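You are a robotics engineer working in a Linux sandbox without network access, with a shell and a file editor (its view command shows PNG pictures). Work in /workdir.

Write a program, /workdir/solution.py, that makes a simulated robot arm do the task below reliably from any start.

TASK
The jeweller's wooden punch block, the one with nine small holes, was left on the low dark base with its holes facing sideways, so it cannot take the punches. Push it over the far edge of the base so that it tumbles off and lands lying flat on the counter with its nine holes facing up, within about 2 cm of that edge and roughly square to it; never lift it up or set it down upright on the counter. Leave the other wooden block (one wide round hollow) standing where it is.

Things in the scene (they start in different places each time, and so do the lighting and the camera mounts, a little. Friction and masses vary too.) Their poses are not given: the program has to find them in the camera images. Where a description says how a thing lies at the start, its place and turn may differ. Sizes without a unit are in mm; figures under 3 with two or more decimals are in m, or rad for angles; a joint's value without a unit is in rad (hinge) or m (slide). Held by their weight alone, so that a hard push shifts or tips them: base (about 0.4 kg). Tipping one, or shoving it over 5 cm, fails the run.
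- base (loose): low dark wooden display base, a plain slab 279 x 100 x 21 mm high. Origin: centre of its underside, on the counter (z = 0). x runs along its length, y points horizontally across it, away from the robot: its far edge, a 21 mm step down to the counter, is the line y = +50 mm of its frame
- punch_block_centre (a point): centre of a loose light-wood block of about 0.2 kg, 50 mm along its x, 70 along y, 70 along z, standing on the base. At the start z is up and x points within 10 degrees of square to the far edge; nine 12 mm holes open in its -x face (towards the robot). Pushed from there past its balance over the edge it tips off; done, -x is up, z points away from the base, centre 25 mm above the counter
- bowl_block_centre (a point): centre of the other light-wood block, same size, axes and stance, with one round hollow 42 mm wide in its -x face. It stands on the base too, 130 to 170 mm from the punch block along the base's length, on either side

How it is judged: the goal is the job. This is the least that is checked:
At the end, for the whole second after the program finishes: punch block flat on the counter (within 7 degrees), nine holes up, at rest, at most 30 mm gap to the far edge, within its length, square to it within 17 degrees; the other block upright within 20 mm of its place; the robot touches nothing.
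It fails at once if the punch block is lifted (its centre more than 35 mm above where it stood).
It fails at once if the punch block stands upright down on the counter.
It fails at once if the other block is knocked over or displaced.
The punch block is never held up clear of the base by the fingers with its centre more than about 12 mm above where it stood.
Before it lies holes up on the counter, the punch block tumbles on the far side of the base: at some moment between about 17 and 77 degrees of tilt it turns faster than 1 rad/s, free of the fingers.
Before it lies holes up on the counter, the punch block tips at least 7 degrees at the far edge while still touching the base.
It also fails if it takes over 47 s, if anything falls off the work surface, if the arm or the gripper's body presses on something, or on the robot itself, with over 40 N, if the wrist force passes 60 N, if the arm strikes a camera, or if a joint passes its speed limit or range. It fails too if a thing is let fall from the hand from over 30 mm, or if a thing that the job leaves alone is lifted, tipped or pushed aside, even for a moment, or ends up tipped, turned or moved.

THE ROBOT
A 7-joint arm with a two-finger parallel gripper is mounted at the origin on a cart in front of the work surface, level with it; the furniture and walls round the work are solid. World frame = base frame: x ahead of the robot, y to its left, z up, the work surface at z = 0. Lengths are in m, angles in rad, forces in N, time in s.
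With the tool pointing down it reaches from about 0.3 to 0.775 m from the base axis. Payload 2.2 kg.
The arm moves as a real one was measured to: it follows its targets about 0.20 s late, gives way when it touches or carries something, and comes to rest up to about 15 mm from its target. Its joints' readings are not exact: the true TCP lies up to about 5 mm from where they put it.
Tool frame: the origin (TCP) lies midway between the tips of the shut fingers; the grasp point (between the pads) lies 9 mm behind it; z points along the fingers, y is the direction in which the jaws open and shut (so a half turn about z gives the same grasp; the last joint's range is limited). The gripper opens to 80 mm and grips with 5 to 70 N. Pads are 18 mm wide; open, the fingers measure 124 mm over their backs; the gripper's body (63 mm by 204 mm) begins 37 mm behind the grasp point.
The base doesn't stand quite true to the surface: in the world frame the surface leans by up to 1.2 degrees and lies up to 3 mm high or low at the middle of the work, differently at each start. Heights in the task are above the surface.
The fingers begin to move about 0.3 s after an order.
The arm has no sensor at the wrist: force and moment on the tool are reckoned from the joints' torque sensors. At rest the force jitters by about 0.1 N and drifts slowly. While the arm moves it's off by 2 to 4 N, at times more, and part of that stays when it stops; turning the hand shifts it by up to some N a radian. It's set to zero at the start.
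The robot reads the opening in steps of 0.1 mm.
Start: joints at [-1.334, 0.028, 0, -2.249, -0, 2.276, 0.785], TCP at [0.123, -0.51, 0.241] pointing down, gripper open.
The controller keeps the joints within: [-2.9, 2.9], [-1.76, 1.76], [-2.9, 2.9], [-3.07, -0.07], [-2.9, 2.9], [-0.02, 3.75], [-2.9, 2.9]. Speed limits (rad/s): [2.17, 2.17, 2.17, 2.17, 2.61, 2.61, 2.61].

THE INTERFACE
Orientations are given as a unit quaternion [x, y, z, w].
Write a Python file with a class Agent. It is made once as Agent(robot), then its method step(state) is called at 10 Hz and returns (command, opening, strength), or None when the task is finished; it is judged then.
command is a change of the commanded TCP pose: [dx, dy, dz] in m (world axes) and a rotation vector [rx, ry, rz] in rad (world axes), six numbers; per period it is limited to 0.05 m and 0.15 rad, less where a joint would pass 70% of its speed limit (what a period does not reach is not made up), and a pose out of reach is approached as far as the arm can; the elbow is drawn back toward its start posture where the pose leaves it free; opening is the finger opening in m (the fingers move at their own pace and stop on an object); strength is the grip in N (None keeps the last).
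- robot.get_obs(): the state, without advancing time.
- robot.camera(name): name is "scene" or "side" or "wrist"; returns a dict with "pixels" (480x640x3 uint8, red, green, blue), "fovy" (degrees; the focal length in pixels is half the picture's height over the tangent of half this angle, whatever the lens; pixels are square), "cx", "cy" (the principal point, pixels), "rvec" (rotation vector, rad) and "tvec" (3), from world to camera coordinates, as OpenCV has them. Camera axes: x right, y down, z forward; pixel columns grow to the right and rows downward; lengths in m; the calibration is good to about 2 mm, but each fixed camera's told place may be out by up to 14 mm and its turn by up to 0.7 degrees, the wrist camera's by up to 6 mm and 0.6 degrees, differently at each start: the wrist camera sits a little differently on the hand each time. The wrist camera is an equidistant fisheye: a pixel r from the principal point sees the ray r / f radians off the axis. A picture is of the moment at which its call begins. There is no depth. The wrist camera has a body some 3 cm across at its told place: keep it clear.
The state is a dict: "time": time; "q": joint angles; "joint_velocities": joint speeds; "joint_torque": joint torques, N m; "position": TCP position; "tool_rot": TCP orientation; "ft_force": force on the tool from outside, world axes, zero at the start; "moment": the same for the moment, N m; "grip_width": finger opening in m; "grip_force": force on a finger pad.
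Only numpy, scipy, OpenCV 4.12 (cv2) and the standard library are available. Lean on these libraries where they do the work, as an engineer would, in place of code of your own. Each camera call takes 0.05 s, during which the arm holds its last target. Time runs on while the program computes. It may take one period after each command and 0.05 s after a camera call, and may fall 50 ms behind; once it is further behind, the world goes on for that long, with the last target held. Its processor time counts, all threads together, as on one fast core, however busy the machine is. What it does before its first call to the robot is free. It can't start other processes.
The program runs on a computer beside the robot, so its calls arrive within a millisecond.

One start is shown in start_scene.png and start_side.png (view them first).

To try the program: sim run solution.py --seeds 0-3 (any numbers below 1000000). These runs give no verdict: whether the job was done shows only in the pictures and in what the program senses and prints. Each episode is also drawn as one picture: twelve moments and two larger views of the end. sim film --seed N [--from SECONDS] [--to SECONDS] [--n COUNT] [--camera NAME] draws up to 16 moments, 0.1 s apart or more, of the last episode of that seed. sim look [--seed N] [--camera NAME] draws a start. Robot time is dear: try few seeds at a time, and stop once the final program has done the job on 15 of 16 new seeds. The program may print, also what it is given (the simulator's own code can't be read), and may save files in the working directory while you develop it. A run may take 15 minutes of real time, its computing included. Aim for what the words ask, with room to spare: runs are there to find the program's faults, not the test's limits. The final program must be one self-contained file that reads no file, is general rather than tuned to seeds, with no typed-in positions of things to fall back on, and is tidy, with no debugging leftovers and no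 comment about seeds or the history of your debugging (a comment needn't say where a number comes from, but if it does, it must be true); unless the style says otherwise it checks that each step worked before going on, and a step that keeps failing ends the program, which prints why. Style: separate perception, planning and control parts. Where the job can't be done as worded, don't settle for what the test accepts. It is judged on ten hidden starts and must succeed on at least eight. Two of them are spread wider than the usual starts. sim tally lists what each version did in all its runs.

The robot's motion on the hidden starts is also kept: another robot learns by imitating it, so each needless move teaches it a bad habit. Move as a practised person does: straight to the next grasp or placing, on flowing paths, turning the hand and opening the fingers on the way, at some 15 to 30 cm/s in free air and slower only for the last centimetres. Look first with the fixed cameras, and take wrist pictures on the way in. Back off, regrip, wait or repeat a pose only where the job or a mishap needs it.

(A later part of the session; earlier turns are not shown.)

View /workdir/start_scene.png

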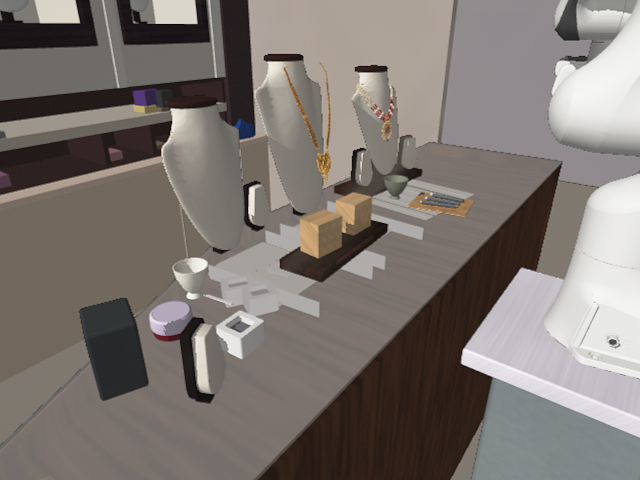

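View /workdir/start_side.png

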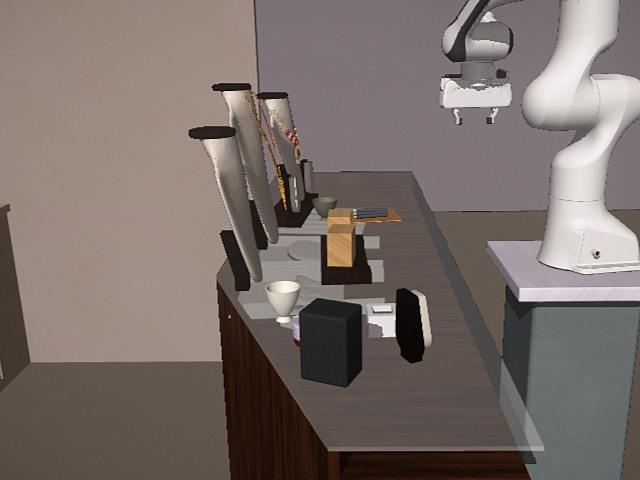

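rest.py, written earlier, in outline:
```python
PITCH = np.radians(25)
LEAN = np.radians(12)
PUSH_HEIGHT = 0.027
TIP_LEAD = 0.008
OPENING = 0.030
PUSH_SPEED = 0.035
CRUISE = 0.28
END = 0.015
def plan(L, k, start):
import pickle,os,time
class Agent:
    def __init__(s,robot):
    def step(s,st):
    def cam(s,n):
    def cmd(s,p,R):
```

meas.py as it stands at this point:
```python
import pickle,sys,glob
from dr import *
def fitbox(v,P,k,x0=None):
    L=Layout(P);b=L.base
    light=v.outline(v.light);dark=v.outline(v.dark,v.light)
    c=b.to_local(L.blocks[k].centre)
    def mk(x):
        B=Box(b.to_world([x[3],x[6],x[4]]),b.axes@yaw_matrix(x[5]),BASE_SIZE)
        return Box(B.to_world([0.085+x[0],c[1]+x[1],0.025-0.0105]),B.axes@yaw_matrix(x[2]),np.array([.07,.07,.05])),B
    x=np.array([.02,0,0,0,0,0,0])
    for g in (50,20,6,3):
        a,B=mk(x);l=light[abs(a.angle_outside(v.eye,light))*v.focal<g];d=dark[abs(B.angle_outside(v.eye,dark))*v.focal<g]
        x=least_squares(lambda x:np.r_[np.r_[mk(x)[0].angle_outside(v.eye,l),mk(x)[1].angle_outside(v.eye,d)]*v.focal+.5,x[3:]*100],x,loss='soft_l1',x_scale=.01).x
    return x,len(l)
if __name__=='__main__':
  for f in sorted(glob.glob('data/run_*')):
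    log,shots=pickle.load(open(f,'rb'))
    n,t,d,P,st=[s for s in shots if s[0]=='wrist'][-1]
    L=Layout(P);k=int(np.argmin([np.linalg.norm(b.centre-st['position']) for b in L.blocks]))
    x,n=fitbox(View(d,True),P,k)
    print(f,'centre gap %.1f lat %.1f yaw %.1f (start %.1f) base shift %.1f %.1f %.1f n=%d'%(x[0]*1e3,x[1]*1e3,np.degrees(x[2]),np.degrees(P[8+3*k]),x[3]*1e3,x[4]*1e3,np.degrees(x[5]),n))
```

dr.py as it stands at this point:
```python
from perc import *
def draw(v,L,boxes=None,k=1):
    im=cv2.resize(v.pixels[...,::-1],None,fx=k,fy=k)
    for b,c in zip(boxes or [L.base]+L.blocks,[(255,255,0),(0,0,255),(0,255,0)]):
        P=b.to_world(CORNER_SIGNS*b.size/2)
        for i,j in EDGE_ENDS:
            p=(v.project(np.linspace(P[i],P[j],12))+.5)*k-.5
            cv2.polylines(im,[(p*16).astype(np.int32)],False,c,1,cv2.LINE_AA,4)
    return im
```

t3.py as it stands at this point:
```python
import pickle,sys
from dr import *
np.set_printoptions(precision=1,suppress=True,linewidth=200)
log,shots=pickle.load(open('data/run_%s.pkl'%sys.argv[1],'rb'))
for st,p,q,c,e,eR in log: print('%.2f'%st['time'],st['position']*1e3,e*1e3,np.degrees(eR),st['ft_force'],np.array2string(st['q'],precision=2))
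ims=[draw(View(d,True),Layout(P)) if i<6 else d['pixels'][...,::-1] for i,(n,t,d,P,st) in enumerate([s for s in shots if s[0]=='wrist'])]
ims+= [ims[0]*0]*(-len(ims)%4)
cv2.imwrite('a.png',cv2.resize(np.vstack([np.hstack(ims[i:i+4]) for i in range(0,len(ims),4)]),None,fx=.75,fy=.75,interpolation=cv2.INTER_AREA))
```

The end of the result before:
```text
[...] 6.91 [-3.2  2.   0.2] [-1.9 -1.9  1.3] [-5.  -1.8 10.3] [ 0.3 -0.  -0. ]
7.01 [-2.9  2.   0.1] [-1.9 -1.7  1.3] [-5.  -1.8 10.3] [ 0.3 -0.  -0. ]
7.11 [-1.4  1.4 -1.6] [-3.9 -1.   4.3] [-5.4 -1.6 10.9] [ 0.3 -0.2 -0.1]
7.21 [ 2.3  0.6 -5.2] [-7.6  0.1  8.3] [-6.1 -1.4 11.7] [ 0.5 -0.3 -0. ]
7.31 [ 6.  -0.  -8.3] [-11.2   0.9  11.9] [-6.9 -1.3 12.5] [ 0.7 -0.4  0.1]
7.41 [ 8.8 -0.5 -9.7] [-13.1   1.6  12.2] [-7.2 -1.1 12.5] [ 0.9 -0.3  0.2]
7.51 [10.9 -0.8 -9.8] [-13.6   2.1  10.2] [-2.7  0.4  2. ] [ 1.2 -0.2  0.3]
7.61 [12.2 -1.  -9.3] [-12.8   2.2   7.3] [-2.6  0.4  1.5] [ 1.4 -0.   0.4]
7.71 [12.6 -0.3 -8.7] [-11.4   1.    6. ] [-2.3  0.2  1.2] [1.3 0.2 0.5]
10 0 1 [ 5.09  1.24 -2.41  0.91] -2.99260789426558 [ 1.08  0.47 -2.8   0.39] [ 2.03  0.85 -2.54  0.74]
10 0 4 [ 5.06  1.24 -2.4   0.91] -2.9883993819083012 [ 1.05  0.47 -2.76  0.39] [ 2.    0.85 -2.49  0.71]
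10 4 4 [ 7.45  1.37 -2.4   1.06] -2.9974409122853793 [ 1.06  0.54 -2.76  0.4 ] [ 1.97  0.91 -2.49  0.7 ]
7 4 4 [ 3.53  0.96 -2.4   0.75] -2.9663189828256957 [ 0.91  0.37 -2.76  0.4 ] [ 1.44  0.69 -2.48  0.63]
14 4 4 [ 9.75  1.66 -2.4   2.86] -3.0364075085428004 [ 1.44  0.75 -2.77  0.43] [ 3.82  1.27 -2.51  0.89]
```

```bash
cd /workdir; cat > solution.py <<'E'
"""Push the nine-hole punch block over the far edge of its base so that it lands holes up.

Perception fits boxes of known size to the outlines of light and dark wood in the pictures.
Planning turns that layout into one flowing path that ends in a level push.
Control follows the path, and the Agent checks each stage before it starts the next.
"""
from dataclasses import dataclass

import cv2
import numpy as np
from scipy.interpolate import BSpline
from scipy.optimize import least_squares
from scipy.spatial.transform import Rotation

# In every frame of the base and the standing blocks, x points to the far edge and z up.
BASE_SIZE = np.array([0.100, 0.279, 0.021])
BLOCK_SIZE = np.array([0.050, 0.070, 0.070])
BLOCK_SPACING = (0.130, 0.170)
FAR_EDGE = BASE_SIZE[0] / 2
BASE_TOP = BASE_SIZE[2] / 2


class TaskError(Exception):
    """A step that cannot be completed; the message says why."""


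def turn(x=0.0, y=0.0, z=0.0):
    """Rotation matrix of a rotation vector."""
    return cv2.Rodrigues(np.array([x, y, z], float))[0]


# ------------------------------------------------------------------ perception

# How far each parameter of a Layout may be expected to move in a fit.
FIRST_SPREAD = np.array([0.05, 0.05, 0.002, 0.3, 0.01, 0.01] + [0.02, 0.03, 0.15] * 2)
WRIST_SPREAD = np.array([0.01, 0.01, 0.005, 0.03, 0.004, 0.004] + [0.003, 0.003, 0.05] * 2)
CAMERA_SPREAD = np.full(6, 0.006)  # shift (m) and turn (rad) of a fixed camera
AGREEMENT = 1.5  # pixels between an outline and a model that explains it

CORNERS = np.array([[x, y, z] for x in (-1, 1) for y in (-1, 1) for z in (-1, 1)], float)
EDGES = np.array([(i, j) for i in range(8) for j in range(i) if (CORNERS[i] == CORNERS[j]).sum() == 2])
EDGE_FACES = np.array([np.diag(CORNERS[i])[CORNERS[i] == CORNERS[j]] for i, j in EDGES])


@dataclass
class Box:
    centre: np.ndarray
    axes: np.ndarray
    size: np.ndarray

    def to_world(self, local):
        return self.centre + np.asarray(local) @ self.axes.T

    def to_local(self, world):
        return (np.asarray(world) - self.centre) @ self.axes

    def corners(self):
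        return self.to_world(CORNERS * self.size / 2)

    def angle_outside(self, eye, rays):
        """Angle by which each ray from the eye passes outside (+) or inside (-) the outline."""
        eye, half = self.to_local(eye), self.size / 2
        facing = EDGE_FACES @ eye > np.abs(EDGE_FACES) @ half
        ends = (CORNERS * half - eye)[EDGES[facing[:, 0] != facing[:, 1]]]
        normals = np.cross(ends[:, 0], ends[:, 1])
        normals *= (np.sign(normals @ eye) / np.linalg.norm(normals, axis=1))[:, None]
        return (normals @ self.axes.T @ rays.T).max(axis=0)


class Layout:
    """The base and the two blocks.

    params: the base's x, y, z, yaw and two angles of lean, then each block's x, y and yaw
    in the base's frame. The block numbered `fallen`, if any, lies on the counter with its
    -x face up; otherwise the blocks stand on the base.
    """

    def __init__(self, params, fallen=None):
        self.params = p = np.array(params, float)
        self.fallen = fallen
        self.places = p[6:].reshape(2, 3)
        axes = turn(p[4], p[5]) @ turn(z=p[3])
        self.base = Box(p[:3] + axes[:, 2] * BASE_TOP, axes, BASE_SIZE)
        self.blocks = []
        for k, (x, y, yaw) in enumerate(self.places):
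            z, stance = BASE_TOP + BLOCK_SIZE[2] / 2, turn(z=yaw)
            if k == fallen:
                z, stance = BLOCK_SIZE[0] / 2 - BASE_TOP, stance @ turn(y=np.pi / 2)
            self.blocks.append(Box(self.base.to_world([x, y, z]), axes @ stance, BLOCK_SIZE))


class View:
    """One picture with its camera model and its masks of light and of dark wood."""

    def __init__(self, robot, name):
        shot = robot.camera(name)
        self.pixels = shot["pixels"]
        self.fisheye = name == "wrist"
        self.focal = self.pixels.shape[0] / 2 / np.tan(np.radians(shot["fovy"]) / 2)
        self.principal = np.array([shot["cx"], shot["cy"]])
        self.rot = turn(*shot["rvec"])
        self.eye = -self.rot.T @ shot["tvec"]
        hsv = cv2.cvtColor(cv2.GaussianBlur(self.pixels, (3, 3), 0.7), cv2.COLOR_RGB2HSV)
        glaring = cv2.inRange(hsv, (18, 35, 235), (36, 255, 255))
        light = cv2.inRange(hsv, (11, 70, 75), (33, 255, 255)) | glaring
        dark = cv2.inRange(hsv, (0, 35, 0), (22, 255, 88)) | cv2.inRange(hsv, (172, 35, 0), (180, 255, 88))
        self.light, self.dark = self._despeckled(light), self._despeckled(dark & ~light)

    @staticmethod
    def _despeckled(mask):
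        kernel = np.ones((3, 3), np.uint8)
        return cv2.morphologyEx(cv2.morphologyEx(mask, cv2.MORPH_OPEN, kernel), cv2.MORPH_CLOSE, kernel)

    def project(self, points):
        cam = (points - self.eye) @ self.rot.T
        if self.fisheye:
            radial = np.maximum(np.hypot(cam[..., 0], cam[..., 1]), 1e-9)
            scale = np.arctan2(radial, cam[..., 2]) / radial
        else:
            scale = 1 / np.maximum(cam[..., 2], 1e-6)
        return self.principal + self.focal * cam[..., :2] * scale[..., None]

    def rays(self, pixels):
        offset = (pixels - self.principal) / self.focal
        radial = np.maximum(np.linalg.norm(offset, axis=1, keepdims=True), 1e-9)
        angle = radial if self.fisheye else np.arctan(radial)
        return np.hstack([offset / radial * np.sin(angle), np.cos(angle)]) @ self.rot

    def shows(self, box):
        pixels = self.project(box.corners())
        return bool((pixels > 0).all() and (pixels < self.light.shape[::-1]).all())

    def sample(self, image, points):
        """Values of an image at a 2-D array of world points; zero outside the picture."""
        return cv2.remap(image, self.project(points).astype(np.float32), None, cv2.INTER_LINEAR)

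    def outline(self, mask, hidden_by=None):
        """Rays through the outer contours of a mask, except where something cuts it off."""
        contours, _ = cv2.findContours(mask, cv2.RETR_EXTERNAL, cv2.CHAIN_APPROX_NONE)
        points = np.vstack([np.empty((0, 1, 2), int)] + [c for c in contours if len(c) > 40])[:, 0]
        usable = np.zeros(mask.shape, bool)
        usable[2:-2, 2:-2] = True
        if hidden_by is not None:
            usable &= cv2.dilate(hidden_by, np.ones((7, 7), np.uint8)) == 0
        return self.rays(points[usable[points[:, 1], points[:, 0]]].astype(float))


def search_layout(view):
    """Rough layout: the best pair of light blocks on dark wood within the arm's reach."""
    grid = np.mgrid[0.25:0.78:0.008, -0.45:0.45:0.008].reshape(2, -1).T
    feet = np.column_stack([grid, np.full(len(grid), BASE_SIZE[2])])[:, None]
    body = np.vstack([CORNERS * BLOCK_SIZE * k for k in (0.2, 0.42)]) + [0, 0, BLOCK_SIZE[2] / 2]
    toward = view.eye[:2] - grid
    heading = np.arctan2(toward[:, 1], toward[:, 0])[:, None] + np.linspace(-0.9, 0.9, 5)
    apron = 0.055 * np.stack([np.cos(heading), np.sin(heading), np.zeros_like(heading)], axis=-1)
    score = (view.sample(view.light, feet + body).mean(axis=1)
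             + 0.5 * view.sample(view.dark, feet + apron).mean(axis=1)) / 255
    best = np.argsort(-score)[:400]
    apart = grid[best][:, None] - grid[best][None]
    spacing = np.linalg.norm(apart, axis=-1)
    paired = ((spacing > BLOCK_SPACING[0] - 0.005) & (spacing < BLOCK_SPACING[1] + 0.02)
              & (apart[..., 1] > 0.6 * spacing))
    total = (score[best][:, None] + score[best][None]) * paired
    i, j = np.unravel_index(total.argmax(), total.shape)
    if total[i, j] < 1.6:
        raise TaskError("the two wooden blocks are not seen on the base")
    middle = (grid[best[i]] + grid[best[j]]) / 2
    yaw = np.arctan2(-apart[i, j, 0], apart[i, j, 1])
    return Layout([*middle, 0, yaw, 0, 0, 0, -spacing[i, j] / 2, 0, 0, spacing[i, j] / 2, 0])


def fit_layout(views, guess, spread, gates):
    """Fit the layout to the outlines in the views, letting fixed cameras' poses give a little.

    There is one round per gate; outline points further than the gate (m) from the model
    belong to other things. Returns the layout and the length of outline (m) that agrees
    with the base and with each block.
    """
    outlines = [(v.outline(v.light), v.outline(v.dark, v.light)) for v in views]
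    pixel_sizes = [np.linalg.norm(v.eye - guess.base.centre) / v.focal for v in views]
    scale = np.concatenate([spread] + [CAMERA_SPREAD for v in views if not v.fisheye])

    def layout_of(x):
        return Layout(guess.params + x[:len(spread)] * spread, guess.fallen)

    def misses(x, rays):
        """Per view, in pixels: how the light rays miss each block, and the dark rays the base."""
        layout = layout_of(x)
        corrections = iter((x * scale)[len(spread):].reshape(-1, 2, 3))
        for view, (light, dark) in zip(views, rays):
            eye = view.eye
            if not view.fisheye:
                shift, twist = next(corrections)
                twist = turn(*twist)
                eye, light, dark = eye + shift, light @ twist, dark @ twist
            blocks = np.array([b.angle_outside(eye, light) for b in layout.blocks])
            # A contour runs half a pixel inside the edge of its mask.
            yield blocks * view.focal + 0.5, layout.base.angle_outside(eye, dark) * view.focal + 0.5

    def residuals(x, rays, limits):
        parts = [x]
        for (blocks, base), limit in zip(misses(x, rays), limits):
            miss, soft = np.concatenate([blocks.min(axis=0), base]), limit / 4
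            parts.append(np.sign(miss) * soft * np.sqrt(np.log1p((miss / soft) ** 2)))  # Cauchy loss
        return np.concatenate(parts)

    def near(rays, miss, limit):
        rays = rays[np.abs(miss) < limit]
        return rays[::len(rays) // 200 + 1]

    x = np.zeros(len(scale))
    for gate in gates:
        limits = [max(gate / size, 2.0) for size in pixel_sizes]
        rays = [(near(light, blocks.min(axis=0), limit), near(dark, base, limit))
                for (light, dark), (blocks, base), limit in zip(outlines, misses(x, outlines), limits)]
        x = least_squares(residuals, x, args=(rays, limits), max_nfev=6, ftol=1e-2).x
    support = sum(size * np.array([np.sum(np.abs(miss) < AGREEMENT) for miss in (base, *blocks)])
                  for (blocks, base), size in zip(misses(x, outlines), pixel_sizes))
    return layout_of(x), support[0], support[1:]


def hole_score(view, block):
    """Share (0 to 1) of the shading on the -x face that repeats at the holes' 20 mm pitch."""
    y, z = np.meshgrid(*[np.linspace(-0.0295, 0.0295, 60)] * 2)
    points = block.to_world(np.stack([np.full_like(y, -BLOCK_SIZE[0] / 2), y, z], axis=-1))
    face = view.sample(view.pixels, points).mean(axis=2)
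    face -= cv2.GaussianBlur(face, (0, 0), 8)
    cells = face.reshape(3, 20, 3, 20)
    return cells.mean(axis=(0, 2)).var() / (cells.var() + 1.0)


def face_clarity(view, block):
    """0 where the -x face is unseen or edge-on, up to 1 where its holes can be told apart."""
    to_eye = block.to_local(view.eye) + [BLOCK_SIZE[0] / 2, 0, 0]
    pixels_across = BLOCK_SIZE[1] * view.focal * -to_eye[0] / (to_eye @ to_eye)
    return float(np.clip((pixels_across - 4) / 12, 0, 1)) if view.shows(block) else 0.0


class Scene:
    """What the cameras have shown so far: the layout, and which block has the nine holes."""

    HOLES_THRESHOLD = 0.25  # hole_score between that of a plain or hollowed face and of nine holes

    def __init__(self, scene_view, side_view):
        gates = (0.035, 0.015, 0.006)
        first, _, _ = fit_layout([scene_view], search_layout(scene_view), FIRST_SPREAD, gates)
        self.layout, base, blocks = fit_layout([scene_view, side_view], first, FIRST_SPREAD, gates)
        if base < 0.2 or blocks.min() < 0.1:
            raise TaskError("the base and blocks do not match the fixed cameras' pictures")
        self.holes_evidence = np.zeros(2)
        self.wrist_fixes = 0
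        self._weigh_faces(scene_view, first)

    @property
    def punch(self):
        return int(self.holes_evidence.argmax())

    @property
    def identified(self):
        return np.ptp(self.holes_evidence) > 0.1

    def _weigh_faces(self, view, layout):
        for k, block in enumerate(layout.blocks):
            self.holes_evidence[k] += face_clarity(view, block) * (hole_score(view, block) - self.HOLES_THRESHOLD)

    def refine(self, wrist_view):
        """Take in a wrist picture of the standing blocks, if it shows enough of them."""
        if not any(wrist_view.shows(block) for block in self.layout.blocks):
            return
        layout, base, blocks = fit_layout([wrist_view], self.layout, WRIST_SPREAD, (0.025, 0.008, 0.003))
        if base > 0.15 and blocks.max() > 0.12:
            self.layout = layout
            self.wrist_fixes += blocks[self.punch] > 0.12
            self._weigh_faces(wrist_view, layout)

    def find_landed(self, wrist_view):
        """The layout with the punch block lying holes up past the far edge; None if it is not."""
        guess = Layout(self.layout.params)
        guess.places[self.punch, [0, 2]] = FAR_EDGE + 0.015 + BLOCK_SIZE[2] / 2, 0.0
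        spread = WRIST_SPREAD / 3
        spread[6:].reshape(2, 3)[self.punch] = 0.015, 0.01, 0.15
        layout, _, blocks = fit_layout([wrist_view], Layout(guess.params, self.punch), spread,
                                       (0.025, 0.01, 0.003))
        holes_up = hole_score(wrist_view, layout.blocks[self.punch]) > self.HOLES_THRESHOLD
        return layout if holes_up and blocks[self.punch] > 0.08 else None


def landing(layout):
    """The fallen block's gap to the far edge (m, at its middle) and its angle off square."""
    x, _, yaw = layout.places[layout.fallen]
    return x - BLOCK_SIZE[2] / 2 - FAR_EDGE, yaw


# -------------------------------------------------------------------- planning

# Pushed this high the block skids least as it tumbles, the fingertips bear on the wood
# between two rows of holes, and the gripper's body passes over the other block.
PUSH_HEIGHT = 0.043
PITCH = np.radians(10)  # fingers ahead of the hand, so that only their tips touch
OPENING = 0.030  # two contacts apart square the block up as it slides
TIP_LEAD = 0.009  # front of the fingertips ahead of the TCP
STOP_SHORT = 0.008  # fingertips short of the far edge at the end, well past the block's balance
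CRUISE_SPEED = 0.28
PUSH_SPEED = 0.04
ACCELERATION = 0.7
BRAKING = 0.25
MIN_RADIUS = 0.42  # the way in bows out to here, clear of the arm's inner limit


def push_point(layout, punch, across, above=0.0):
    """TCP position with the fingertips at x = across in the base's frame, on the block's line."""
    return layout.base.to_world([across - TIP_LEAD, layout.places[punch, 1], BASE_TOP + PUSH_HEIGHT + above])


def push_attitude(layout):
    return Rotation.from_matrix(layout.base.axes @ turn(y=-PITCH) @ turn(x=np.pi))


def approach_points(start, layout, punch):
    """Control points of the way in: round to behind the block, down, and level up to its face."""
    face = layout.base.to_local(layout.blocks[punch].corners())[:, 0].min()
    hover = push_point(layout, punch, face - 0.04, 0.11)
    middle = (start + hover) / 2
    middle[:2] *= max(1.0, MIN_RADIUS / np.linalg.norm(middle[:2]))
    middle[2] = start[2] - 0.02
    return np.array([start, middle, hover, push_point(layout, punch, face - 0.035, 0.02),
                     push_point(layout, punch, face - 0.028), push_point(layout, punch, face - 0.008)])


class Approach:
    """Timed poses along a spline to the start of the push, re-aimed as the layout sharpens."""

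    KNOTS = [0, 0, 0, 0, 0.45, 0.75, 1, 1, 1, 1]
    SAMPLES = np.linspace(0, 1, 200)
    TURNED_BY = 0.07  # the hand has finished turning this far before the end

    def __init__(self, start, attitude, layout, punch):
        self.points = approach_points(start, layout, punch)
        self.start_attitude = attitude
        self.progress = self.speed = 0.0
        self.remaining = np.inf

    def advance(self, layout, punch):
        self.points += 0.5 * (approach_points(self.points[0], layout, punch) - self.points)
        spline = BSpline(self.KNOTS, self.points, 3)
        arc = np.r_[0, np.cumsum(np.linalg.norm(np.diff(spline(self.SAMPLES), axis=0), axis=1))]
        done = np.interp(self.progress, self.SAMPLES, arc)
        room = max(arc[-1] - done - self.speed * PERIOD, 0.0)
        self.speed = min(self.speed + ACCELERATION * PERIOD, CRUISE_SPEED,
                         np.sqrt(PUSH_SPEED ** 2 + 2 * BRAKING * room))
        done += self.speed * PERIOD
        self.progress, self.remaining = np.interp(done, arc, self.SAMPLES), arc[-1] - done
        share = min(1.0, done / (arc[-1] - self.TURNED_BY))
        whole_turn = push_attitude(layout) * self.start_attitude.inv()
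        return spline(self.progress), whole_turn ** (share * share * (3 - 2 * share)) * self.start_attitude


def straight(start, end, speed):
    """Positions, one per period, along a line at a steady speed."""
    steps = max(1, int(np.ceil(np.linalg.norm(end - start) / (speed * PERIOD))))
    return np.linspace(start, end, steps + 1)[1:]


def eased(start, end, speed):
    """Positions, one per period, along a line from rest to rest at this mean speed."""
    share = straight(np.zeros(1), np.ones(1), speed / np.linalg.norm(end - start))
    return start + (end - start) * share * share * (3 - 2 * share)


# --------------------------------------------------------------------- control

PERIOD = 0.1
GRIP = 20.0


class Follower:
    """Turns wanted poses into commands, and works off the arm's standing error."""

    LAG = 0.2  # from the end of a command's period until the arm is there
    GAIN = 0.2
    TURN_GAIN = 0.1
    FRICTION_BAND = 0.012  # a fast-moving arm trails by this much and makes it up when it slows

    def __init__(self, state):
        self.times = [state["time"]]
        self.positions = [np.array(state["position"])]
        self.attitudes = [Rotation.from_quat(state["tool_rot"])]

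    @property
    def position(self):
        return self.positions[-1]

    @property
    def attitude(self):
        return self.attitudes[-1]

    def error(self, state):
        """From where the arm is to where it is due by now: a shift and a rotation vector."""
        due = np.interp(state["time"] - self.LAG, self.times, range(len(self.times)))
        before, after, share = int(due), int(np.ceil(due)), due % 1
        position = (1 - share) * self.positions[before] + share * self.positions[after]
        attitude = (self.attitudes[after] * self.attitudes[before].inv()) ** share * self.attitudes[before]
        return position - state["position"], (attitude * Rotation.from_quat(state["tool_rot"]).inv()).as_rotvec()

    def command(self, state, position, attitude=None):
        attitude = self.attitude if attitude is None else attitude
        shift, twist = self.error(state)
        recent = self.positions[-3:] + [position]
        speed = np.linalg.norm(np.diff(recent, axis=0), axis=1).max() / PERIOD
        band = np.interp(speed, [0.05, 0.12], [0.0, self.FRICTION_BAND])
        shift -= np.clip(shift, -band, band)
        change = np.concatenate([position - self.position + self.GAIN * shift,
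                                 (attitude * self.attitude.inv()).as_rotvec() + self.TURN_GAIN * twist])
        self.times.append(state["time"] + PERIOD)
        self.positions.append(position)
        self.attitudes.append(attitude)
        return change, OPENING, GRIP


# ------------------------------------------------------------------------ task

class Agent:
    def __init__(self, robot):
        self.robot = robot
        self.state = self.scene = self.arm = None
        self.job = self.run()

    def step(self, state):
        self.state = state
        try:
            return next(self.job, None)
        except TaskError as error:
            print(f"Stopped: {error}.")
            return None

    def run(self):
        self.scene = Scene(View(self.robot, "scene"), View(self.robot, "side"))
        self.state = self.robot.get_obs()
        self.arm = Follower(self.state)
        yield from self.approach()
        landed = yield from self.push()
        yield from self.withdraw()

    def follow(self, positions):
        for position in positions:
            yield self.arm.command(self.state, position)

    def approach(self):
        scene = self.scene
        path = Approach(self.arm.position, self.arm.attitude, scene.layout, scene.punch)
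        steps = 0
        while path.remaining > 0:
            steps += 1
            if 0.06 < path.remaining < 0.5 and steps % 3 == 0:
                scene.refine(View(self.robot, "wrist"))
            yield self.arm.command(self.state, *path.advance(scene.layout, scene.punch))

    def push(self):
        end = push_point(self.scene.layout, self.scene.punch, FAR_EDGE - STOP_SHORT)
        yield from self.follow(straight(self.arm.position, end, PUSH_SPEED))
        for _ in range(8):
            yield self.arm.command(self.state, end)
            landed = self.scene.find_landed(View(self.robot, "wrist"))
            if landed:
                print("landed", _, landing(landed))
                return landed
        raise TaskError("the punch block is not seen lying holes up after the push")

    def withdraw(self):
        end = self.arm.position + self.scene.layout.base.axes @ [-0.03, 0, 0.06]
        yield from self.follow(eased(self.arm.position, end, 0.12))
        yield from self.follow([end] * 2)
        landed = self.scene.find_landed(View(self.robot, "wrist"))
        print("final", landed and landing(landed))
E
cat > logtail.py <<'E'

import pickle as _pk, time as _tm
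_A=Agent
class _R:
    def __init__(s,r,a): s.r=r;s.a=a
    def get_obs(s): return s.r.get_obs()
    def camera(s,n):
        d=s.r.camera(n);a=s.a
        a.shots.append((n,a.state['time'],d,a.scene.layout.params if a.scene else None,a.state));return d
class Agent(_A):
    def __init__(s,r):
        s.log=[];s.shots=[];s.cpu=[];_A.__init__(s,_R(r,s));s.n=0
    def step(s,st):
        t=_tm.process_time();e=s.arm.error(st) if s.arm else (np.zeros(3),np.zeros(3))
        o=_A.step(s,st);s.cpu.append(_tm.process_time()-t)
        if o is not None:
            if not s.log: print('first',s.scene.layout.params.round(3).tolist(),s.scene.holes_evidence.round(2))
            s.log.append((st,s.arm.position,s.arm.attitude.as_quat(),o[0],*e))
        else:
            s.robot.camera('wrist')
            nm='%.3f_%.3f'%tuple(s.scene.layout.params[:2]);Q=np.array([l[0]['q'] for l in s.log])
            print(nm,s.scene.layout.params.round(3).tolist(),'evid',s.scene.holes_evidence.round(2),'fixes',s.scene.wrist_fixes,'cpu %.3f'%max(s.cpu[1:]),'q3 %.2f q5 %.2f q4 %.2f'%(abs(Q[:,2]).max(),abs(Q[:,4]).max(),Q[:,3].min()))
            _pk.dump((s.log,s.shots),open('data/run_%s.pkl'%nm,'wb'))
        return o
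E
mkdir -p old; mv data/run_* old/; cat solution.py logtail.py > dev.py; sim run dev.py --seeds 0-5; python3 meas.py
```

```text
seed 0: ran (7.47 s, 0.12 s of it while the program computed)
  peaks (forces smoothed over 0.04 s; joint_speed as a share of its limit): {'wrist_N': 1.3, 'joint_speed': 0.69}
  printed:
    first [0.454, 0.028, -0.0, -0.328, 0.024, 0.019, 0.016, -0.076, 0.054, 0.014, 0.071, -0.132] [ 0.34 -0.15]
    landed 0 (np.float64(0.018087296686922133), np.float64(-0.14048967997524642))
    final (np.float64(0.018279980443812086), np.float64(-0.13968030513234256))
    0.454_0.029 [0.454, 0.029, 0.006, -0.326, 0.006, -0.004, 0.015, -0.076, 0.063, 0.014, 0.069, -0.109] evid [ 0.37 -0.15] fixes 4 cpu 0.043 q3 0.73 q5 0.83 q4 -2.95
seed 1: ran (7.96 s, 0.11 s of it while the program computed)
  peaks (forces smoothed over 0.04 s; joint_speed as a share of its limit): {'wrist_N': 1.63, 'joint_speed': 0.3}
  printed:
    first [0.466, 0.042, -0.001, 0.314, 0.007, 0.008, -0.002, -0.063, -0.011, 0.008, 0.08, -0.002] [0.07 0.02]
    landed 0 (np.float64(0.015159730765119311), np.float64(0.0017537076941947563))
    final (np.float64(0.023329164551818535), np.float64(0.07116108462010715))
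    0.458_0.045 [0.458, 0.045, 0.002, 0.334, -0.018, 0.013, -0.002, -0.062, -0.027, 0.007, 0.078, 0.005] evid [ 0.78 -0.12] fixes 3 cpu 0.051 q3 0.29 q5 0.36 q4 -2.83
seed 2: ran (7.75 s, 0.15 s of it while the program computed)
  peaks (forces smoothed over 0.04 s; joint_speed as a share of its limit): {'wrist_N': 1.49, 'joint_speed': 0.27}
  printed:
    first [0.489, -0.134, -0.001, -0.287, 0.012, 0.006, -0.003, -0.043, 0.023, 0.011, 0.076, -0.08] [ 0.18 -0.12]
    Stopped: the punch block is not seen lying holes up after the push.
    0.490_-0.157 [0.49, -0.157, -0.005, -0.272, -0.003, 0.003, -0.001, -0.051, 0.017, 0.014, 0.087, -0.106] evid [ 0.99 -0.12] fixes 2 cpu 0.062 q3 0.25 q5 0.18 q4 -2.76
seed 3: ran (8.17 s, 0.12 s of it while the program computed)
  peaks (forces smoothed over 0.04 s; joint_speed as a share of its limit): {'wrist_N': 15.53, 'joint_speed': 0.28}
  printed:
    first [0.536, -0.064, -0.0, 0.056, -0.003, -0.007, -0.008, -0.089, 0.221, 0.007, 0.084, 0.004] [ 0.05 -0.11]
    Stopped: the punch block is not seen lying holes up after the push.
    0.534_-0.061 [0.534, -0.061, 0.001, 0.075, -0.007, -0.014, -0.008, -0.089, 0.223, 0.008, 0.084, -0.007] evid [ 0.2  -0.11] fixes 1 cpu 0.044 q3 0.27 q5 0.23 q4 -2.66
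seed 4: ran (7.97 s, 0.12 s of it while the program computed)
  peaks (forces smoothed over 0.04 s; joint_speed as a share of its limit): {'wrist_N': 10.14, 'joint_speed': 0.65}
  printed:
    first [0.478, -0.001, 0.0, -0.284, 0.004, 0.022, 0.006, -0.052, -0.016, 0.005, 0.074, -0.016] [ 0.55 -0.07]
    Stopped: the punch block is not seen lying holes up after the push.
    0.477_0.001 [0.477, 0.001, -0.001, -0.277, -0.003, 0.02, 0.005, -0.05, -0.028, 0.004, 0.075, 0.015] evid [ 0.55 -0.07] fixes 2 cpu 0.066 q3 0.53 q5 0.61 q4 -2.86
seed 5: ran (8.83 s, 0.13 s of it while the program computed)
  peaks (forces smoothed over 0.04 s; joint_speed as a share of its limit): {'wrist_N': 1.52, 'joint_speed': 0.65}
  printed:
    first [0.434, 0.202, 0.001, -0.137, -0.005, 0.008, 0.017, -0.067, -0.03, 0.005, 0.083, -0.087] [-0.16  0.63]
    landed 0 (np.float64(0.032906026674805994), np.float64(-0.1872811942938254))
    final (np.float64(0.026634163751197204), np.float64(-0.1400906008759937))
    0.433_0.185 [0.433, 0.185, 0.0, -0.129, 0.006, -0.006, 0.016, -0.068, -0.073, 0.006, 0.084, -0.119] evid [-0.16  0.63] fixes 4 cpu 0.057 q3 1.09 q5 0.91 q4 -2.89
seed 0 drawn, picture: /workdir/pics/film_16_0.png
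seed 1 drawn, picture: /workdir/pics/film_16_1.png
seed 2 drawn, picture: /workdir/pics/film_16_2.png
seed 3 drawn, picture: /workdir/pics/film_16_3.png
seed 4 drawn, picture: /workdir/pics/film_16_4.png
seed 5 drawn, picture: /workdir/pics/film_16_5.png
6 run
data/run_0.433_0.185.pkl centre gap 30.8 lat -5.9 yaw -7.9 (start -6.8) base shift -2.2 -12.6 -0.1 n=341
data/run_0.454_0.029.pkl centre gap 18.3 lat -3.0 yaw -8.1 (start 3.6) base shift -2.4 -2.0 0.7 n=574
data/run_0.458_0.045.pkl centre gap 23.4 lat 3.5 yaw 4.0 (start -1.5) base shift 0.2 0.1 0.1 n=574
data/run_0.477_0.001.pkl centre gap -42.5 lat -9.3 yaw -0.1 (start -1.6) base shift 32.6 17.1 0.6 n=376
data/run_0.490_-0.157.pkl centre gap -56.2 lat -18.8 yaw 0.0 (start 1.0) base shift 38.3 32.8 -0.1 n=340
data/run_0.534_-0.061.pkl centre gap -30.8 lat -1.6 yaw -7.7 (start 12.8) base shift 11.4 20.2 6.3 n=274
```

View /workdir/pics/film_16_3.png

```bash
cd /workdir; cat > t3.py <<'E'
import pickle,sys
from dr import *
np.set_printoptions(precision=1,suppress=True,linewidth=200)
rows=[]
for nm in sys.argv[1:]:
    log,shots=pickle.load(open('data/run_%s.pkl'%nm,'rb'));W=[s for s in shots if s[0]=='wrist']
    b=Layout(W[-1][3]).base;print(nm)
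    for st,p,q,c,e,eR in log[-45::2]: print('%.2f'%st['time'],(b.to_local(st['position'])-[0,0,.0105])*1e3,e*1e3,np.degrees(eR),st['ft_force'])
    n=[i for i in range(len(W)) if b.to_local(W[i][4]['position'])[2]>.07 and b.to_local(W[i][4]['position'])[0]<-.03][-1]
    rows.append(np.hstack([draw(View(W[i][2],True),Layout(W[i+1][3])) for i in (n-1,n)]+[W[i][2]['pixels'][...,::-1] for i in (n+1,-1)]))
cv2.imwrite('a.png',cv2.resize(np.vstack(rows),None,fx=.75,fy=.75,interpolation=cv2.INTER_AREA))
E
python3 t3.py 0.490_-0.157 0.534_-0.061 0.477_0.001 0.433_0.185
```

View /workdir/a.png

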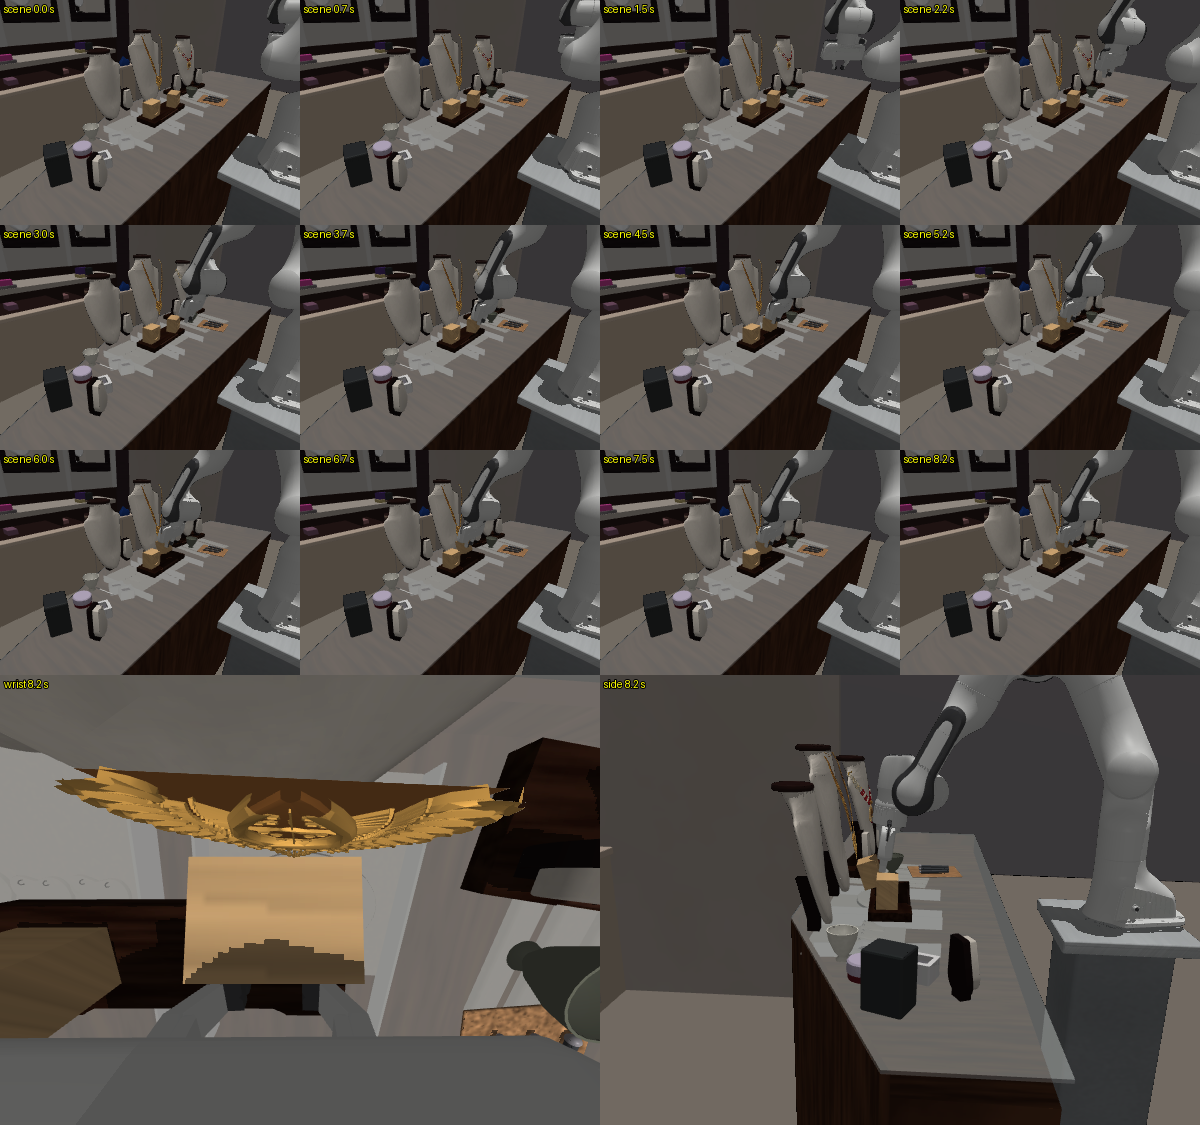

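```text
0.490_-0.157
1.35 [-176.4 -268.   196.6] [-4.7  9.9  4.5] [-0.7 -1.2  1.8] [-1.1 -1.   0.4]
1.60 [-153.9 -209.1  186.9] [-8.   2.6  5.2] [-0.4 -0.6  0.7] [-0.2 -0.1  0.5]
1.80 [-138.2 -167.1  178.8] [-3.2  5.8  2.9] [-0.3 -0.4  1.4] [-1.7 -1.5 -0.2]
2.05 [-119.2 -114.7  168.7] [ 0.8  0.3 -4.2] [0.2 0.2 1.1] [-0.7 -0.2  0.8]
2.30 [-100.1  -80.8  146.4] [ 4.3 -3.9 -6.6] [0.6 0.8 0.2] [-1.3  1.4  1.8]
2.50 [-90.6 -60.8 122.2] [10.6 -2.7 -8.9] [ 0.1  1.  -0.3] [-0.9  1.2  0.6]
2.70 [-82.3 -49.5  93.6] [ 9.1 -4.7 -7.3] [ 0.1  0.9 -1.1] [-0.3  1.3  2.7]
2.90 [-76.7 -48.9  65.5] [ 8.  -4.5 -6.5] [-0.2  0.5 -1. ] [-1.   2.5  0.7]
3.10 [-65.6 -49.5  48.8] [ 8.4 -4.1 -4. ] [-0.5  0.2 -0.8] [-1.3  1.4  0.1]
3.30 [-52.1 -49.   44.9] [ 5.1 -3.7 -1.8] [-0.4  0.5 -0.6] [-1.   1.3  0.7]
3.50 [-41.4 -49.3  44.6] [ 0.9 -2.2 -1.6] [-0.1  0.9 -0.5] [-0.8  1.2  0.8]
3.70 [-31.9 -50.2  43.9] [-0.7 -0.9 -0.9] [ 0.1  1.2 -0.3] [-0.9  1.4  1.3]
3.90 [-24.9 -50.6  43. ] [ 0.2 -0.6 -0. ] [ 0.   0.9 -0.3] [-2.5  2.2  2.6]
4.10 [-17.7 -51.1  43.1] [ 0.7 -0.3 -0.1] [-0.   0.7 -0.2] [-1.7  1.8  2. ]
4.30 [ -9.9 -51.3  43.1] [ 0.6 -0.1 -0.1] [-0.1  0.5 -0.2] [-2.   1.9  2.4]
4.50 [ -1.9 -51.3  43.2] [ 0.4 -0.  -0.2] [-0.1  0.4 -0.1] [-1.5  3.2  2.7]
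4.70 [  6.  -51.2  43.2] [ 0.2 -0.  -0.2] [-0.1  0.3 -0.1] [-1.6  2.4  3. ]
4.90 [ 13.9 -51.2  43.2] [-0.1 -0.  -0.2] [-0.1  0.3 -0.1] [-0.5  2.3  1.6]
5.10 [ 22.5 -51.   42.8] [-1.   0.1  0.2] [-0.1  0.3 -0.1] [-0.3  2.2  0.6]
5.30 [ 31.  -51.1  43.1] [-1.8  0.4 -0.1] [-0.   0.3 -0.1] [-0.9  2.3  1.5]
5.60 [ 36.3 -51.3  43. ] [-3.1  1.  -0. ] [ 0.1  0.4 -0.1] [-1.2  2.4  2.2]
5.90 [ 36.  -51.4  42.7] [-2.9  1.   0.3] [ 0.1  0.3 -0.1] [-1.2  2.5  2.9]
6.20 [ 35.8 -51.5  42.6] [-2.6  1.   0.4] [ 0.1  0.3 -0.1] [-0.6  2.4  2.8]
0.534_-0.061
1.77 [-218.2 -220.7  179.2] [-1.9  5.6  2.5] [-0.4 -0.4  1.6] [-2.9 -2.5 -0.3]
2.02 [-178.6 -177.3  171.7] [ 2.1  2.6 -3.8] [-0.   0.   1.4] [-2.9 -1.8 -1.3]
2.27 [-140.  -135.4  155. ] [ 2.8 -3.4 -4.4] [ 0.3  0.4 -0. ] [-2.8 -0.4 -0.7]
2.47 [-118.  -109.4  136.2] [10.4 -1.8 -7. ] [0.2 0.6 0.3] [-3.  -1.7 -1.1]
2.72 [-97.1 -89.3 105.9] [ 9.8 -3.7 -9.8] [-0.5  0.8 -0.2] [-3.5 -0.8 -0.5]
2.92 [-90.9 -84.5  78.8] [ 8.3 -4.6 -5.5] [-0.6  0.7 -0.8] [-2.6 -0.9  0.1]
3.12 [-85.  -85.2  55.6] [ 8.2 -3.4 -5. ] [-0.6  0.4 -1.2] [-2.8 -0.9 -0.7]
3.32 [-71.9 -85.5  45.8] [ 7.8 -3.  -2.2] [-0.6  0.3 -1.1] [-3.9 -1.6 -1.1]
3.52 [-59.6 -86.   44.7] [ 2.8 -2.8 -1.7] [-0.3  0.7 -0.9] [-4.1 -1.2 -1.5]
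3.72 [-49.1 -87.7  44.7] [ 0.  -1.3 -1.7] [ 0.   1.1 -0.7] [-5.2 -0.9 -2. ]
3.92 [-41.2 -88.4  43.3] [-0.1 -0.6 -0.3] [ 0.1  1.  -0.5] [-5.5  0.1 -1.5]
4.12 [-33.6 -88.7  42.6] [ 0.1 -0.3  0.4] [ 0.   0.8 -0.4] [-5.6 -0.  -1. ]
4.32 [-25.8 -88.8  42.6] [ 0.2 -0.2  0.4] [-0.   0.6 -0.3] [-5.7 -0.  -1.3]
4.52 [-18.2 -89.3  42.7] [0.3 0.4 0.3] [-0.1  0.5 -0.2] [-6.5 -0.5 -0.6]
4.72 [-10.4 -89.5  42.8] [0.3 0.5 0.2] [-0.1  0.4 -0.1] [-6.4 -0.2 -0.8]
4.92 [ -2.4 -89.3  43. ] [0.2 0.4 0. ] [-0.1  0.3 -0.1] [-6.5 -0.1 -0.6]
5.12 [  5.5 -89.3  43.7] [ 0.1  0.3 -0.7] [-0.1  0.3 -0.1] [-5.5 -0.4 -0.6]
5.32 [ 13.9 -89.1  44.2] [-0.4  0.1 -1.2] [-0.1  0.3 -0.1] [-4.8 -0.  -1. ]
5.52 [ 21.  -88.6  42.8] [ 0.3 -0.4  0.2] [-0.2  0.1 -0. ] [-6.9 -0.5 -0.7]
5.72 [ 21.8 -89.2  41.5] [7.2 0.7 1.6] [-0.3 -0.7  0.1] [-10.3   0.2   1.9]
6.02 [ 22.  -89.1  41.4] [11.   1.   1.7] [-0.3 -1.2  0. ] [-11.5   0.3   2. ]
6.32 [ 22.3 -89.   41.2] [10.6  0.9  1.9] [-0.3 -1.4  0. ] [-13.5   0.4   2.5]
6.62 [ 22.6 -88.9  41.1] [10.4  0.8  2. ] [-0.3 -1.6  0. ] [-15.6   0.5   3.3]
0.477_0.001
1.52 [-111.3 -355.5  185.6] [-8.8  4.   5.5] [-0.4 -0.9  1. ] [ 1.6 -1.6 -0. ]
1.72 [-100.8 -310.8  180.5] [-5.1  7.7  4.1] [-0.4 -0.7  1.7] [ 1.4 -3.5  0.1]
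1.97 [ -88.7 -251.   172.4] [-4.2  6.1  3.3] [-0.3 -0.4  1.6] [ 1.7 -2.6  0.4]
2.22 [ -79.5 -189.8  163.3] [-5.1 -1.1  1.9] [0.1 0.1 0.2] [ 2.9 -0.7  0.8]
2.42 [ -75.8 -147.9  156.4] [ 0.6  4.7 -4. ] [ 0.5  0.5 -0.2] [ 3.  -2.8  1.5]
2.67 [-72.2 -96.7 138.5] [ 3.1  4.5 -8.4] [ 0.5  1.  -0.7] [ 3.4 -2.5  2.2]
2.92 [-73.4 -61.7 106.7] [ 6.2 -0.1 -7.2] [ 1.2  0.9 -0.9] [ 5.  -0.4  1.3]
3.12 [-73.8 -54.5  85.6] [  9.5   1.  -12.7] [ 1.1  0.4 -1.3] [ 3.7 -1.   2.6]
3.32 [-66.8 -57.1  69.1] [  7.4   4.8 -15.6] [ 0.9  0.6 -0.6] [ 4.4 -0.4  3.4]
3.52 [-55.1 -57.9  55.6] [  8.6   5.5 -11.9] [-0.   0.2  0. ] [ 4.7 -0.9  1.8]
3.72 [-44.4 -54.8  48.8] [ 6.4  3.  -6. ] [-0.4 -0.  -0. ] [ 4.5 -1.   1.4]
3.92 [-36.4 -51.5  44.9] [ 2.2  0.7 -2. ] [-0.3 -0.  -0.3] [3.7 0.  0.7]
4.12 [-27.8 -49.8  43. ] [ 1.2 -0.7 -0. ] [-0.2  0.2 -0.5] [ 1.6 -0.1  2.2]
4.32 [-20.6 -48.5  42.4] [ 1.5 -2.1  0.5] [-0.3  0.5  0.2] [ 1.9 -1.1  1.5]
4.52 [-11.8 -47.4  42.6] [ 0.3 -2.9  0.4] [-0.5  0.8  0.5] [ 1.7 -0.6  1. ]
4.72 [ -3.  -47.9  42.6] [-0.4 -2.3  0.4] [-0.6  0.9  0.5] [1.7 0.2 1. ]
4.92 [  5.6 -48.7  43.1] [-0.7 -1.3 -0.1] [-0.4  0.8  0.4] [2.9 0.4 1.4]
5.12 [ 14.9 -49.6  44. ] [-1.9 -0.1 -0.9] [-0.3  0.8  0.3] [2.4 0.4 1.3]
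5.32 [ 24.1 -49.8  45.2] [-3.   0.4 -2.2] [-0.2  0.9  0.2] [ 3.4 -0.1  2.4]
5.52 [ 33.  -49.6  46.2] [-4.   0.5 -3.1] [-0.1  1.   0.2] [ 4.3 -0.   3.5]
5.82 [ 39.  -49.8  46.6] [-5.9  1.3 -3.4] [0.  1.1 0.1] [ 4.3 -0.1  4.1]
6.12 [ 39.  -49.8  46.2] [-5.9  1.3 -3.1] [0.1 1.  0.1] [ 4.2 -0.2  6.2]
6.42 [ 39.2 -49.8  46. ] [-6.1  1.3 -2.9] [0.1 1.  0.1] [ 4.4 -0.7  8.7]
0.433_0.185
2.73 [ -45.5 -175.5  177.8] [ 0.9  1.2 -1. ] [0.9 0.8 0.4] [-2.8 -3.3 -0.6]
2.93 [ -48.5 -140.4  171.1] [ 2.8  6.5 -3.1] [1.  1.  0.6] [-1.7 -4.5  0.2]
3.18 [-55.2 -92.3 158.6] [ 6.4 12.  -1.9] [0.5 1.1 1.1] [-3.3 -6.1  0. ]
3.43 [-63.1 -32.5 146.8] [ 8.   5.4 -2.1] [0.5 1.3 0.5] [-3.5 -4.2 -1.4]
3.63 [-69.7   7.6 134.6] [ 9.8 12.4 -3.3] [1.8 1.4 0.2] [-3.6 -4.5 -0.5]
3.88 [-72.9  38.8 117.9] [ 9.6 23.9 -8.8] [2.5 1.4 0.2] [-4.3 -5.3  0.5]
4.08 [-68.8  54.6 107. ] [  4.9  26.  -18.8] [1.2 2.2 0.2] [-4.  -4.6  1.5]
4.28 [-64.   62.7  83.2] [  2.9  21.  -22.7] [-0.3  1.   0.6] [-3.9 -4.5  0.9]
4.48 [-57.7  68.6  60.1] [  6.4  14.7 -14.8] [-0.8 -0.8  0.8] [-3.4 -3.1  1.5]
4.68 [-48.2  74.5  48.7] [ 6.8  8.6 -5.6] [-0.9 -1.4  1. ] [-3.  -4.5  1.2]
4.88 [-39.6  80.2  43.9] [ 4.1  3.2 -0.8] [-0.6 -1.   1. ] [-4.1 -4.2  0. ]
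5.08 [-30.5  83.1  41.8] [2.3 0.5 1.2] [-0.1 -0.4  0.9] [-5.  -3.   0.6]
5.28 [-22.   83.9  41.3] [ 1.4 -0.2  1.7] [ 0.2 -0.1  0.7] [-4.9 -3.   0.3]
5.48 [-13.5  84.1  41.5] [ 0.5 -0.3  1.5] [ 0.3 -0.1  0.5] [-4.4 -3.7 -1.4]
5.68 [-5.4 84.1 42. ] [ 0.  -0.2  1. ] [ 0.2 -0.1  0.4] [-4.3 -4.2 -1.1]
5.88 [ 2.3 84.3 43.5] [-0.  -0.4 -0.5] [ 0.1 -0.1  0.3] [-4.8 -4.1  0. ]
6.08 [10.5 84.3 44.7] [-0.5 -0.3 -1.7] [ 0.1 -0.   0.2] [-3.5 -3.4 -0.7]
6.28 [18.4 83.8 44.5] [-0.7  0.1 -1.5] [ 0.1 -0.   0.2] [-4.  -3.4 -0.9]
6.48 [26.  83.4 43.5] [-0.6  0.5 -0.5] [ 0.  -0.1  0.1] [-3.6 -2.8 -0.4]
6.73 [32.9 83.8 42.4] [0.1 0.  0.6] [-0.  -0.2  0.1] [-3.3 -4.  -0.3]
6.93 [31.5 87.2 43.2] [-3.1 -3.   7.9] [-0.4 -0.5  0.1] [-2.3 -5.  -2.1]
7.13 [29.5 95.  59.4] [-13.   -9.7  13.5] [-1.4 -0.1 -0. ] [-2.  -4.6 -3.2]
7.33 [20.6 97.5 85. ] [-17.1 -11.6  13.4] [-1.3  0.4 -0.2] [-3.2 -4.3 -2.1]
```

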